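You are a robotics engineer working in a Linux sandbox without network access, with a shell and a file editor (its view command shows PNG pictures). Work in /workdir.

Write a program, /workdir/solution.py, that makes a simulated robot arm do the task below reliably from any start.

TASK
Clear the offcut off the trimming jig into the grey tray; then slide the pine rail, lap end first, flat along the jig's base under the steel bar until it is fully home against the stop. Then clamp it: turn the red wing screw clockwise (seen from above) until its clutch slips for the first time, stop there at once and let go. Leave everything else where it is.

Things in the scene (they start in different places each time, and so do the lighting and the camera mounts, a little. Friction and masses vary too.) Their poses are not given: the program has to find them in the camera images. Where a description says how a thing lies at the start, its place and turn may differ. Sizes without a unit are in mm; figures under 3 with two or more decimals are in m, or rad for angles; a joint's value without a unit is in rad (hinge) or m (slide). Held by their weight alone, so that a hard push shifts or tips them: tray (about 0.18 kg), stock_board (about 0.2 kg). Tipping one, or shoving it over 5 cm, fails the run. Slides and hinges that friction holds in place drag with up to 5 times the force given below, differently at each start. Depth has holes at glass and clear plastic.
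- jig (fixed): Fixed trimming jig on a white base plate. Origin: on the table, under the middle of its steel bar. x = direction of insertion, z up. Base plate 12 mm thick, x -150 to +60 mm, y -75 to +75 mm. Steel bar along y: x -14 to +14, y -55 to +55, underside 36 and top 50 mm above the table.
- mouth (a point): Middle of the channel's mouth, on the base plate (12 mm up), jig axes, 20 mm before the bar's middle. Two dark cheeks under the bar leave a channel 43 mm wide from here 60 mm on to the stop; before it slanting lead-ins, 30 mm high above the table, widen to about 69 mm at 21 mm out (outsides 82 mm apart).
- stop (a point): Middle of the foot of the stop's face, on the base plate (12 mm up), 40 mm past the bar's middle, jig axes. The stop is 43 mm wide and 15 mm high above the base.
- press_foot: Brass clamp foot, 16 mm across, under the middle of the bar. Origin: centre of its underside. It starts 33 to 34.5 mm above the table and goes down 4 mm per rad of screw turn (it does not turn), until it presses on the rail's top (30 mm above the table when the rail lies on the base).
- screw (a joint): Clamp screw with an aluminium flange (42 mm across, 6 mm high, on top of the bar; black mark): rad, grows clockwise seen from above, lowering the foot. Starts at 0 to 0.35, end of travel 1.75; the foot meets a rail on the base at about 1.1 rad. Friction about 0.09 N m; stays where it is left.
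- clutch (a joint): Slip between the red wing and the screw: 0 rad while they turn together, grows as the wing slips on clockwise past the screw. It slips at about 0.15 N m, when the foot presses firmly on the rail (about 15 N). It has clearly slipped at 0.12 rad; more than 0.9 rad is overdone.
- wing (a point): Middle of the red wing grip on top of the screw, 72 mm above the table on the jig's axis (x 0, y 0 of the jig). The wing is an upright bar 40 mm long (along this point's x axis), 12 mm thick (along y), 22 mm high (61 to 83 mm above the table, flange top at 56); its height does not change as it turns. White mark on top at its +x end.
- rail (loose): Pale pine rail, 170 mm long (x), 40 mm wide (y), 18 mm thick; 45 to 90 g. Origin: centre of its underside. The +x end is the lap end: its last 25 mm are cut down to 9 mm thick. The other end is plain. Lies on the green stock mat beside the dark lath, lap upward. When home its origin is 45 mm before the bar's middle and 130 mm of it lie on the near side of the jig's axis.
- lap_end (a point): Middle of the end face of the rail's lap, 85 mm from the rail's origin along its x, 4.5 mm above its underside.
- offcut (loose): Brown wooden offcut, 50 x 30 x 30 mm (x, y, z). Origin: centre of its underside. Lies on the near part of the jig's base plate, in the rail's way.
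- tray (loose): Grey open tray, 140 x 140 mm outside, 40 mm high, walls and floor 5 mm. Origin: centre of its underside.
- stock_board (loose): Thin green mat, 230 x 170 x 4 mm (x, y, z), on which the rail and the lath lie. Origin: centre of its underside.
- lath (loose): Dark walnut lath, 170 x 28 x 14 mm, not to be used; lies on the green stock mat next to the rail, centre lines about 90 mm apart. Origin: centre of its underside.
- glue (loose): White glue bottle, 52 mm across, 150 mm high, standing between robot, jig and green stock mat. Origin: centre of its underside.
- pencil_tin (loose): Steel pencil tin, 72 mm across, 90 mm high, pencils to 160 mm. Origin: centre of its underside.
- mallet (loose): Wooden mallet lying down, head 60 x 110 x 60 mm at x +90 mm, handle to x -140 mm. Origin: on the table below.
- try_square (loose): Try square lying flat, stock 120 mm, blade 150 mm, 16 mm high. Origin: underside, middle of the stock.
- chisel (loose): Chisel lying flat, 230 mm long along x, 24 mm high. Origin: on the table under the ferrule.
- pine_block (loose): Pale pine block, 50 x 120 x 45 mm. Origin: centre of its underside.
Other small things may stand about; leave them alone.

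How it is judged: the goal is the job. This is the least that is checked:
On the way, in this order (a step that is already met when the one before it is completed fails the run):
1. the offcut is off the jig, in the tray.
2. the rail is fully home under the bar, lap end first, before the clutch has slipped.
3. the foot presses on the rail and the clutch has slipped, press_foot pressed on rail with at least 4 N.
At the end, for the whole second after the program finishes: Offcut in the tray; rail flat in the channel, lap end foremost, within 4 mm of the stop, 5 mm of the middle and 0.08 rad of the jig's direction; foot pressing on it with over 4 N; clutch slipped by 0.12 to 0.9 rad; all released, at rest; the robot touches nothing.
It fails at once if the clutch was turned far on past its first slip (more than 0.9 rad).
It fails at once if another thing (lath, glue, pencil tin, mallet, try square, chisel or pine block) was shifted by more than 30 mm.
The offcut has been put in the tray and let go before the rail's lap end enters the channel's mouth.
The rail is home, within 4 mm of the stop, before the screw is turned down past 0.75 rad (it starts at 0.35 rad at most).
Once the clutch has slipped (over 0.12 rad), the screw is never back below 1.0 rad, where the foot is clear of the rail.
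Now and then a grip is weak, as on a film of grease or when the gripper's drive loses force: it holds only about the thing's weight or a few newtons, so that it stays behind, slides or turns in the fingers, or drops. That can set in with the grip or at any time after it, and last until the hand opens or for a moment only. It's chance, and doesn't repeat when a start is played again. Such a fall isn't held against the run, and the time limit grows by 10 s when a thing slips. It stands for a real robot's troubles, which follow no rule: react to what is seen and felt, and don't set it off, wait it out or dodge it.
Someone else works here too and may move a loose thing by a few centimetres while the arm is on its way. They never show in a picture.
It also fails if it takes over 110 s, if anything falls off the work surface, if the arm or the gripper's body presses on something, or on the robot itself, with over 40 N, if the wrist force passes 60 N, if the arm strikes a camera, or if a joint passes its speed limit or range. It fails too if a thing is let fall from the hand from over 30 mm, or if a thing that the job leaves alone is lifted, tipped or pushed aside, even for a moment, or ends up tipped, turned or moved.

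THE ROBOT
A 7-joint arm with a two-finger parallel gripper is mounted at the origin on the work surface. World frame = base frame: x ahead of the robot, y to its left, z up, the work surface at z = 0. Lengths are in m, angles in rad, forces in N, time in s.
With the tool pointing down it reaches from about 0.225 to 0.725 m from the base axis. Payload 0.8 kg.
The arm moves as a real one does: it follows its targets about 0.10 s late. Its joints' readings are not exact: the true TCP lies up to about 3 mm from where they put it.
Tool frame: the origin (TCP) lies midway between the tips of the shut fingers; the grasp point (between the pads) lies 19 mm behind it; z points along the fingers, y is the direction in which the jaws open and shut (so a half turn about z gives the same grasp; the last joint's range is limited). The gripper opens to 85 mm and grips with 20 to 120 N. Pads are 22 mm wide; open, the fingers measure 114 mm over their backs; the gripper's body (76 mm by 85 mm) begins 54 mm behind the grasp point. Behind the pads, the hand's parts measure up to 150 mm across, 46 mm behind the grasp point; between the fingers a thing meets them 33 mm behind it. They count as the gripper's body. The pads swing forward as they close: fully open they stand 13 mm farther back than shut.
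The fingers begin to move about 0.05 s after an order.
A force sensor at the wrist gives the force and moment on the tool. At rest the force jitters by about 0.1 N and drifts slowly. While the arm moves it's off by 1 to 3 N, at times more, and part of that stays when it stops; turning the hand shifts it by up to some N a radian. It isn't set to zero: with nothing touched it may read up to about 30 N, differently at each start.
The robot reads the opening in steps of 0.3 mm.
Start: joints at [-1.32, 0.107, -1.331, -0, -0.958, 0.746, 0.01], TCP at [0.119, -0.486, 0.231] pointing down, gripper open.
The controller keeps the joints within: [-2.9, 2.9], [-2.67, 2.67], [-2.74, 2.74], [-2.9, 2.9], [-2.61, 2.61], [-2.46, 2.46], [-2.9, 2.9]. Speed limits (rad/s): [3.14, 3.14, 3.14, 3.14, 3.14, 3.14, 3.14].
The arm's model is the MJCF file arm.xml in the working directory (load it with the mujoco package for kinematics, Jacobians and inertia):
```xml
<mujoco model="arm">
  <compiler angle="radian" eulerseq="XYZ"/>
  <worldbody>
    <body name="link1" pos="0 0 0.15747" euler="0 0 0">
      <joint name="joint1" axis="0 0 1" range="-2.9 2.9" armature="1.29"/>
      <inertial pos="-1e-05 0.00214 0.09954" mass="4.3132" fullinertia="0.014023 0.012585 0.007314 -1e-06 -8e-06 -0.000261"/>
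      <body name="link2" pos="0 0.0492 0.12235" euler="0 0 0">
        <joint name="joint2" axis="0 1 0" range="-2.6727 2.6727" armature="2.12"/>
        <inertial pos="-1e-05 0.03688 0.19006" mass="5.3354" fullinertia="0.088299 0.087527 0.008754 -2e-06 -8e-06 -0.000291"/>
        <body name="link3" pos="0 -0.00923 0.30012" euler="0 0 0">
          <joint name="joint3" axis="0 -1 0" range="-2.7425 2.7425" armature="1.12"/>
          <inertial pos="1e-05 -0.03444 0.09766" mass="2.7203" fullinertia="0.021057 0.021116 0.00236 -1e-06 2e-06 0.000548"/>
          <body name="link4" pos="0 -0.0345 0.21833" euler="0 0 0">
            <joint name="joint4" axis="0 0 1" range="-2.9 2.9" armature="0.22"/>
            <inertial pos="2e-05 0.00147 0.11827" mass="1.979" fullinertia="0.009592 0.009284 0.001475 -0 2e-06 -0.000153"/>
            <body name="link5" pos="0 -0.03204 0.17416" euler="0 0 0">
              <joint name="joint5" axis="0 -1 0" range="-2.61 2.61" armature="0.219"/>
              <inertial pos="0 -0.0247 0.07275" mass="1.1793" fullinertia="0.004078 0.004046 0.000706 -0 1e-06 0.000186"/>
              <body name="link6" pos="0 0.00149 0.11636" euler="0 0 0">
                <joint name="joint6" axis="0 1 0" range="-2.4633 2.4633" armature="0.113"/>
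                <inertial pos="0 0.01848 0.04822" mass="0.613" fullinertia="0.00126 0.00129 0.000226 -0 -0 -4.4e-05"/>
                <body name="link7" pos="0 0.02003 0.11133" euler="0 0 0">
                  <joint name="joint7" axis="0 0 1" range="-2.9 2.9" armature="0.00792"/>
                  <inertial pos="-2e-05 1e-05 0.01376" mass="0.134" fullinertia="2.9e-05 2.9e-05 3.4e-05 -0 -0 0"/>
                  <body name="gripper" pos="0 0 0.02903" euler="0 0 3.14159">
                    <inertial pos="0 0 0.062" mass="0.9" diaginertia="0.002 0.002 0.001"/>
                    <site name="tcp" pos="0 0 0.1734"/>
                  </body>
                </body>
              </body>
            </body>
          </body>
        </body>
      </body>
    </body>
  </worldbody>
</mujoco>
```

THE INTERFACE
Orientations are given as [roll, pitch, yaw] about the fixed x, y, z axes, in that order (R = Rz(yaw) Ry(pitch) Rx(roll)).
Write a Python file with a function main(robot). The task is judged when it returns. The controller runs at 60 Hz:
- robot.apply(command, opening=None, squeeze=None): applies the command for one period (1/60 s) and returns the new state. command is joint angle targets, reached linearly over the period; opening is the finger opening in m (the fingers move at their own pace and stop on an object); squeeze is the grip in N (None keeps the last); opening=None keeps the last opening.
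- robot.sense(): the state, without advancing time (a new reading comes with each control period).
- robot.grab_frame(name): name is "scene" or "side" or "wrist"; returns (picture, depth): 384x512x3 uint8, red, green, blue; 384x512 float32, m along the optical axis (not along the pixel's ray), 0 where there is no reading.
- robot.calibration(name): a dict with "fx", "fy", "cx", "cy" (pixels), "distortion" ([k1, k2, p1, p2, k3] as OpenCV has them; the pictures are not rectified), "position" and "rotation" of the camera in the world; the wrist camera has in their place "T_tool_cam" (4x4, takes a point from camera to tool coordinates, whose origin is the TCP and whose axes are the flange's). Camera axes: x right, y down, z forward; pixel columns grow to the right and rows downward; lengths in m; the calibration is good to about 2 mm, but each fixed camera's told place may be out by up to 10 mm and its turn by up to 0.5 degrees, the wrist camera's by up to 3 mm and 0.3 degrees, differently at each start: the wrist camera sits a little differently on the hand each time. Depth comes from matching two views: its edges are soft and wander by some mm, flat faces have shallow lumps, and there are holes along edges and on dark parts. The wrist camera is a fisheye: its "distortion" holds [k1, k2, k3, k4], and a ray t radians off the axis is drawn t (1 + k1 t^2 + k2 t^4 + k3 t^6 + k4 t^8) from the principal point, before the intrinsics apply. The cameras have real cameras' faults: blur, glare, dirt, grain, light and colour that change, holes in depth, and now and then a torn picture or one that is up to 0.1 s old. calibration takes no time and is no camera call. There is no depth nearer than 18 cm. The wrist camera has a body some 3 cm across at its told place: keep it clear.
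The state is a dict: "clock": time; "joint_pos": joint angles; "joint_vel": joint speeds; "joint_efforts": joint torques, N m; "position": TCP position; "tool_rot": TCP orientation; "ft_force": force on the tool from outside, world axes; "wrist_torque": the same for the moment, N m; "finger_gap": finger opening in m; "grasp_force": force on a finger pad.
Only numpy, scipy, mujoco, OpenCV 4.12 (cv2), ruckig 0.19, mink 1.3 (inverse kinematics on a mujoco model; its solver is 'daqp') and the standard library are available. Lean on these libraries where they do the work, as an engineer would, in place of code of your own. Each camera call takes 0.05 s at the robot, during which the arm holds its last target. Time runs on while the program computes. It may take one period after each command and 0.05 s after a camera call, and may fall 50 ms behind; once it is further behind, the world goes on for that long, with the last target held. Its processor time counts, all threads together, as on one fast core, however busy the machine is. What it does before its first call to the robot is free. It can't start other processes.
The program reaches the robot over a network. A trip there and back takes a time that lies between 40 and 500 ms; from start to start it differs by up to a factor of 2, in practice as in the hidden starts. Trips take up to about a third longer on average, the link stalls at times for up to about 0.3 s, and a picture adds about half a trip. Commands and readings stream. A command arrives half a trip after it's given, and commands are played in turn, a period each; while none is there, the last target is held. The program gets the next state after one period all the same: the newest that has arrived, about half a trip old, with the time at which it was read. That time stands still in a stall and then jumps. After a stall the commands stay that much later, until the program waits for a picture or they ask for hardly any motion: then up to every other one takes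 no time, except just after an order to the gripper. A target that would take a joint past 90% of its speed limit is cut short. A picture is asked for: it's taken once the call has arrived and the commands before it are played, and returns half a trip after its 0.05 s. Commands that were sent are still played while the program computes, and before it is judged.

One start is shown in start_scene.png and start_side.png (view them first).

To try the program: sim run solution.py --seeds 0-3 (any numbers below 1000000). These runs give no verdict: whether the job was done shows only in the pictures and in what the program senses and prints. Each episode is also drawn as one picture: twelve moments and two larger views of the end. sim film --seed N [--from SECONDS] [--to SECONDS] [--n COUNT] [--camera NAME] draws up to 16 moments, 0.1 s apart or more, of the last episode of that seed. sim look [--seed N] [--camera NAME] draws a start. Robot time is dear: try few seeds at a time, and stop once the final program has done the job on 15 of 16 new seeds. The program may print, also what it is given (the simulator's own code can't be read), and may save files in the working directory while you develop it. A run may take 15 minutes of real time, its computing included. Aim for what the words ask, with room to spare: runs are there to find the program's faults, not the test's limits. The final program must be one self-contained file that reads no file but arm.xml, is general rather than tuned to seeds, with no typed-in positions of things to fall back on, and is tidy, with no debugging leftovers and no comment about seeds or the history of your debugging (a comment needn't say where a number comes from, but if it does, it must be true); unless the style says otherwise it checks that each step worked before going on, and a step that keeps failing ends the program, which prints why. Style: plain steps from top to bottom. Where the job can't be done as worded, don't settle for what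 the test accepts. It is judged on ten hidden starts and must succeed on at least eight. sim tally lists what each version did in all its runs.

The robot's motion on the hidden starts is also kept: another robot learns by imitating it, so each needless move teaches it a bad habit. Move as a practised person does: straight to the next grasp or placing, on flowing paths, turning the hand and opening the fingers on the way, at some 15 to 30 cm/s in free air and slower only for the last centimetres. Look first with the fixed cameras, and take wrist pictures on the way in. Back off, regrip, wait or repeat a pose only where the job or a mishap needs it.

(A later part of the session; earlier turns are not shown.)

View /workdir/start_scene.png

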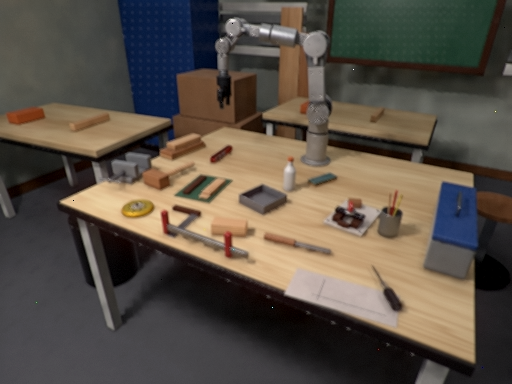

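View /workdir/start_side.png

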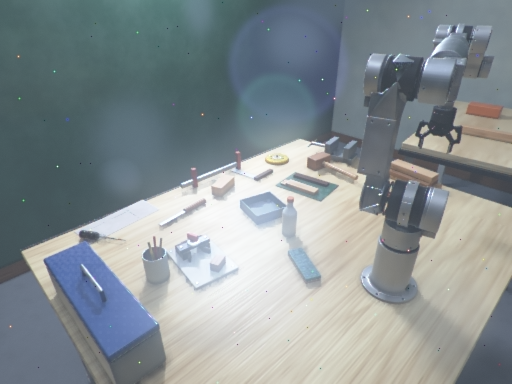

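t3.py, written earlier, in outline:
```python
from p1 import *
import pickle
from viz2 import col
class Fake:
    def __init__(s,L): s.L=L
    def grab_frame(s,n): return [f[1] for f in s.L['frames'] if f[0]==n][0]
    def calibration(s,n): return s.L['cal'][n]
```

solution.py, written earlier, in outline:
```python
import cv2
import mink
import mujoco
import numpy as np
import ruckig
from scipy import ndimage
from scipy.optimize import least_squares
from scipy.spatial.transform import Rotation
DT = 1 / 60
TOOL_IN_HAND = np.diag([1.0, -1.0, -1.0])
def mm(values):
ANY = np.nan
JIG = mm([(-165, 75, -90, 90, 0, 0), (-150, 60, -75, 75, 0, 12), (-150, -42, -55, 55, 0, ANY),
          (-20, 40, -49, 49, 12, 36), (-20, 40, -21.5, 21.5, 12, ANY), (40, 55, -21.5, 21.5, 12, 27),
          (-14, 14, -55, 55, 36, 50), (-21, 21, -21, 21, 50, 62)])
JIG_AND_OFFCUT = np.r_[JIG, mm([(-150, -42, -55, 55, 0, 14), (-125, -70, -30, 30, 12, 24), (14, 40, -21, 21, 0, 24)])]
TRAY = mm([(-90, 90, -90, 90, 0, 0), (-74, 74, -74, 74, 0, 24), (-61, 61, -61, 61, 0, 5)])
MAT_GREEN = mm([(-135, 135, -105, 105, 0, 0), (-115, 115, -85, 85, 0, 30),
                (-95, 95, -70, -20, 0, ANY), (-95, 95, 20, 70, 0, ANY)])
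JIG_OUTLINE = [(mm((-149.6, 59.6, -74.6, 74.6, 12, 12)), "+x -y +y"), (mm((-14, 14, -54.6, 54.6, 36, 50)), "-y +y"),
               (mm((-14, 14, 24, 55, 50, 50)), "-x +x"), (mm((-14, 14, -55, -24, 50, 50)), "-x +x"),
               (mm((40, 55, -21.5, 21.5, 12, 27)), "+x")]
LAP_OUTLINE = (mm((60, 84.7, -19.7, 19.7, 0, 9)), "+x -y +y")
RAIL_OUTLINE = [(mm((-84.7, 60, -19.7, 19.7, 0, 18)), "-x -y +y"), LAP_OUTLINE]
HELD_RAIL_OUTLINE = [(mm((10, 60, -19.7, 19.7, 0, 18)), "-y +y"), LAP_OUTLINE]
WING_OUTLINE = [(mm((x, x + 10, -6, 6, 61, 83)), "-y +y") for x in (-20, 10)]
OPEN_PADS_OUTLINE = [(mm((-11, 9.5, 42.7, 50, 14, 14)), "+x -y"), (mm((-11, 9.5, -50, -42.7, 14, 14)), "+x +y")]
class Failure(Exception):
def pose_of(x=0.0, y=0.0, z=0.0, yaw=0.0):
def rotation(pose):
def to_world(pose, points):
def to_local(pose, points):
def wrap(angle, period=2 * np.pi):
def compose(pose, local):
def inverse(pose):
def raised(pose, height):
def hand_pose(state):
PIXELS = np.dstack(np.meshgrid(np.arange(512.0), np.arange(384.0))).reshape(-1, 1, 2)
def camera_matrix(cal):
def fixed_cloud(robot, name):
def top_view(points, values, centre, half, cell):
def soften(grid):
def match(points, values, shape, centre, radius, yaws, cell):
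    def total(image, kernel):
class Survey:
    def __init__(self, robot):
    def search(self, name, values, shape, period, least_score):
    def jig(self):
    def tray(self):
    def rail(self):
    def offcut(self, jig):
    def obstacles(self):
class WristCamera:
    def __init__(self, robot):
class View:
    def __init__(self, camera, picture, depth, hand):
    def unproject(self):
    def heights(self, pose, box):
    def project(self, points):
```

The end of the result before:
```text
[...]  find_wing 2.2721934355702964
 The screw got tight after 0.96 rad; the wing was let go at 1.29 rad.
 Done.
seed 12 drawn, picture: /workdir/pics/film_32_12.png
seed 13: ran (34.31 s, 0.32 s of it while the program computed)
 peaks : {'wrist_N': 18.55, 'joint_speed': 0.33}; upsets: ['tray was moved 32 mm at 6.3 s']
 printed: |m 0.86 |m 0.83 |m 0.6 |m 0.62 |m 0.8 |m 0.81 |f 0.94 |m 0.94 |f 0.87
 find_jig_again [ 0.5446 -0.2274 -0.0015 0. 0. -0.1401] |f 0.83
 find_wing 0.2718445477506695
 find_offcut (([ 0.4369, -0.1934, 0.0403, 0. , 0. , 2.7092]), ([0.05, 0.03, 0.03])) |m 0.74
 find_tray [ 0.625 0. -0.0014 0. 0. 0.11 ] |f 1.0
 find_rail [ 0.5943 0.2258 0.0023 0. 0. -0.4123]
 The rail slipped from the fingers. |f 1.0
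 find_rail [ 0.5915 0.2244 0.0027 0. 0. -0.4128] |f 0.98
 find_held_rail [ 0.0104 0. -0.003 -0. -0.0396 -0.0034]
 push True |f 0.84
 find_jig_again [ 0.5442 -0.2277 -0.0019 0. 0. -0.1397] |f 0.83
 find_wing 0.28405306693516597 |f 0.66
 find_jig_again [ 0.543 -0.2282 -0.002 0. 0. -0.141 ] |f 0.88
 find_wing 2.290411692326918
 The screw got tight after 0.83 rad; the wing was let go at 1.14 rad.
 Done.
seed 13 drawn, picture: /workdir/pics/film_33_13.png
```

View /workdir/pics/film_31_11.png

```bash
cd /workdir; python pl.py 11; cat > t8.py <<'E'
from t3 import *
import solution as so, pl, sys
from solution import intrusion
ims=[]
for seed in sys.argv[1:]:
    L,g,C,Y=pl.load(seed); S=Survey(Fake(L)); O=S.obstacles(); P=g('position'); yaw=g('tool_rot')[:,2]; gap=g('finger_gap')
    H=top_view(S.points,S.points[:,2],pose_of(.45),90,.005); im=cv2.resize(col(np.nan_to_num(H,nan=-1),0,.16)[::-1,::-1],(543,543),interpolation=0)//2
    px=lambda p:(int(271-p[1]*600),int(271-(p[0]-.45)*600))
    for p in P[::2]: cv2.circle(im,px(p),2,[int(c) for c in col(np.array([[p[2]]]),0,.23)[0,0]],-1)
    tall=O[O[:,2]>.1]; poses=np.c_[P,0*P[:,:2],yaw]; rail=(abs(gap-.039)<.002)&(g('grasp_force')>5)
    def clear(poses,shape):
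        for m in np.arange(0,.06,.002):
            if intrusion(poses,shape,tall,m)>0: return m
        return .06
    print(seed,'clear hand %.3f rail %.3f'%(clear(poses[::3],so.HAND),clear(poses[rail][::3],so.HAND_AND_RAIL)),'max z rail %.3f'%P[rail,2].max(), 'Fz slide %.1f'%np.median((g('ft_force')[:,2]-g('ft_force')[np.flatnonzero(rail&(P[:,2]>.05))[-20],2])[np.flatnonzero(rail&(P[:,2]<.02))[-90:-50]]))
    ims.append(cv2.putText(im[80:460].copy(),seed,(5,25),0,.8,(255,255,255),2))
ims+=[ims[0]*0]*(-len(ims)%3)
cv2.imwrite('o0.png',np.vstack([np.hstack(ims[i:i+3]) for i in range(0,len(ims),3)]))
E
python t8.py 1 5 6 7 8 9 10 11 12
```

View /workdir/pl11.png

View /workdir/o0.png

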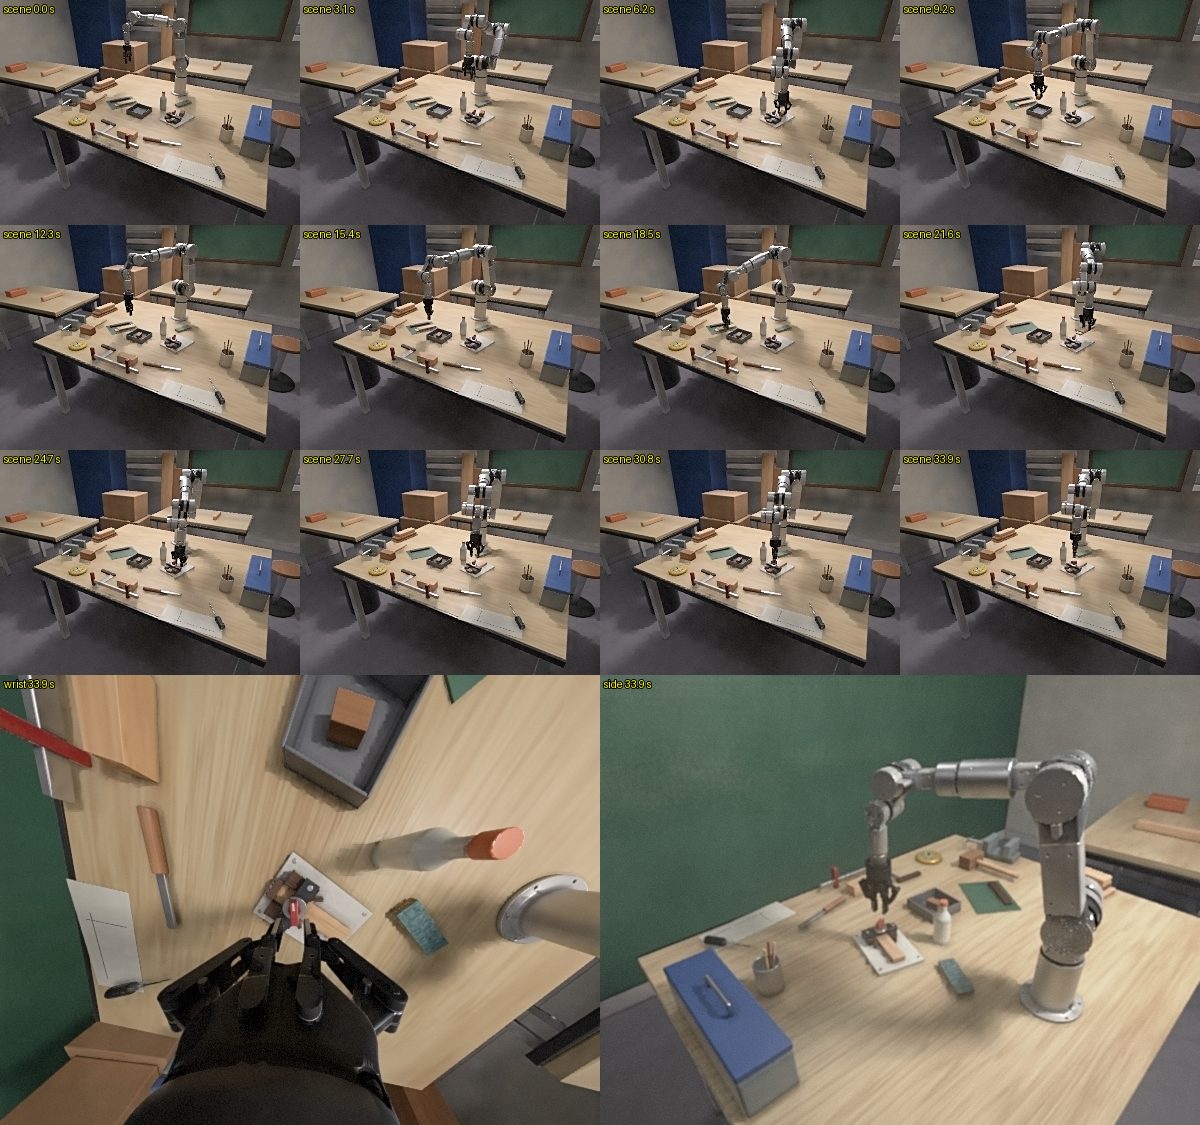

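```text
1 clear hand 0.030 rail 0.024 max z rail 0.120 Fz slide 9.2
5 clear hand 0.036 rail 0.028 max z rail 0.080 Fz slide 0.9
6 clear hand 0.040 rail 0.034 max z rail 0.159 Fz slide 10.1
7 clear hand 0.044 rail 0.036 max z rail 0.079 Fz slide 11.7
8 clear hand 0.028 rail 0.034 max z rail 0.078 Fz slide 10.3
9 clear hand 0.036 rail 0.028 max z rail 0.160 Fz slide 7.6
10 clear hand 0.042 rail 0.028 max z rail 0.118 Fz slide 0.2
11 clear hand 0.026 rail 0.030 max z rail 0.158 Fz slide -0.3
12 clear hand 0.048 rail 0.032 max z rail 0.117 Fz slide 0.4
```

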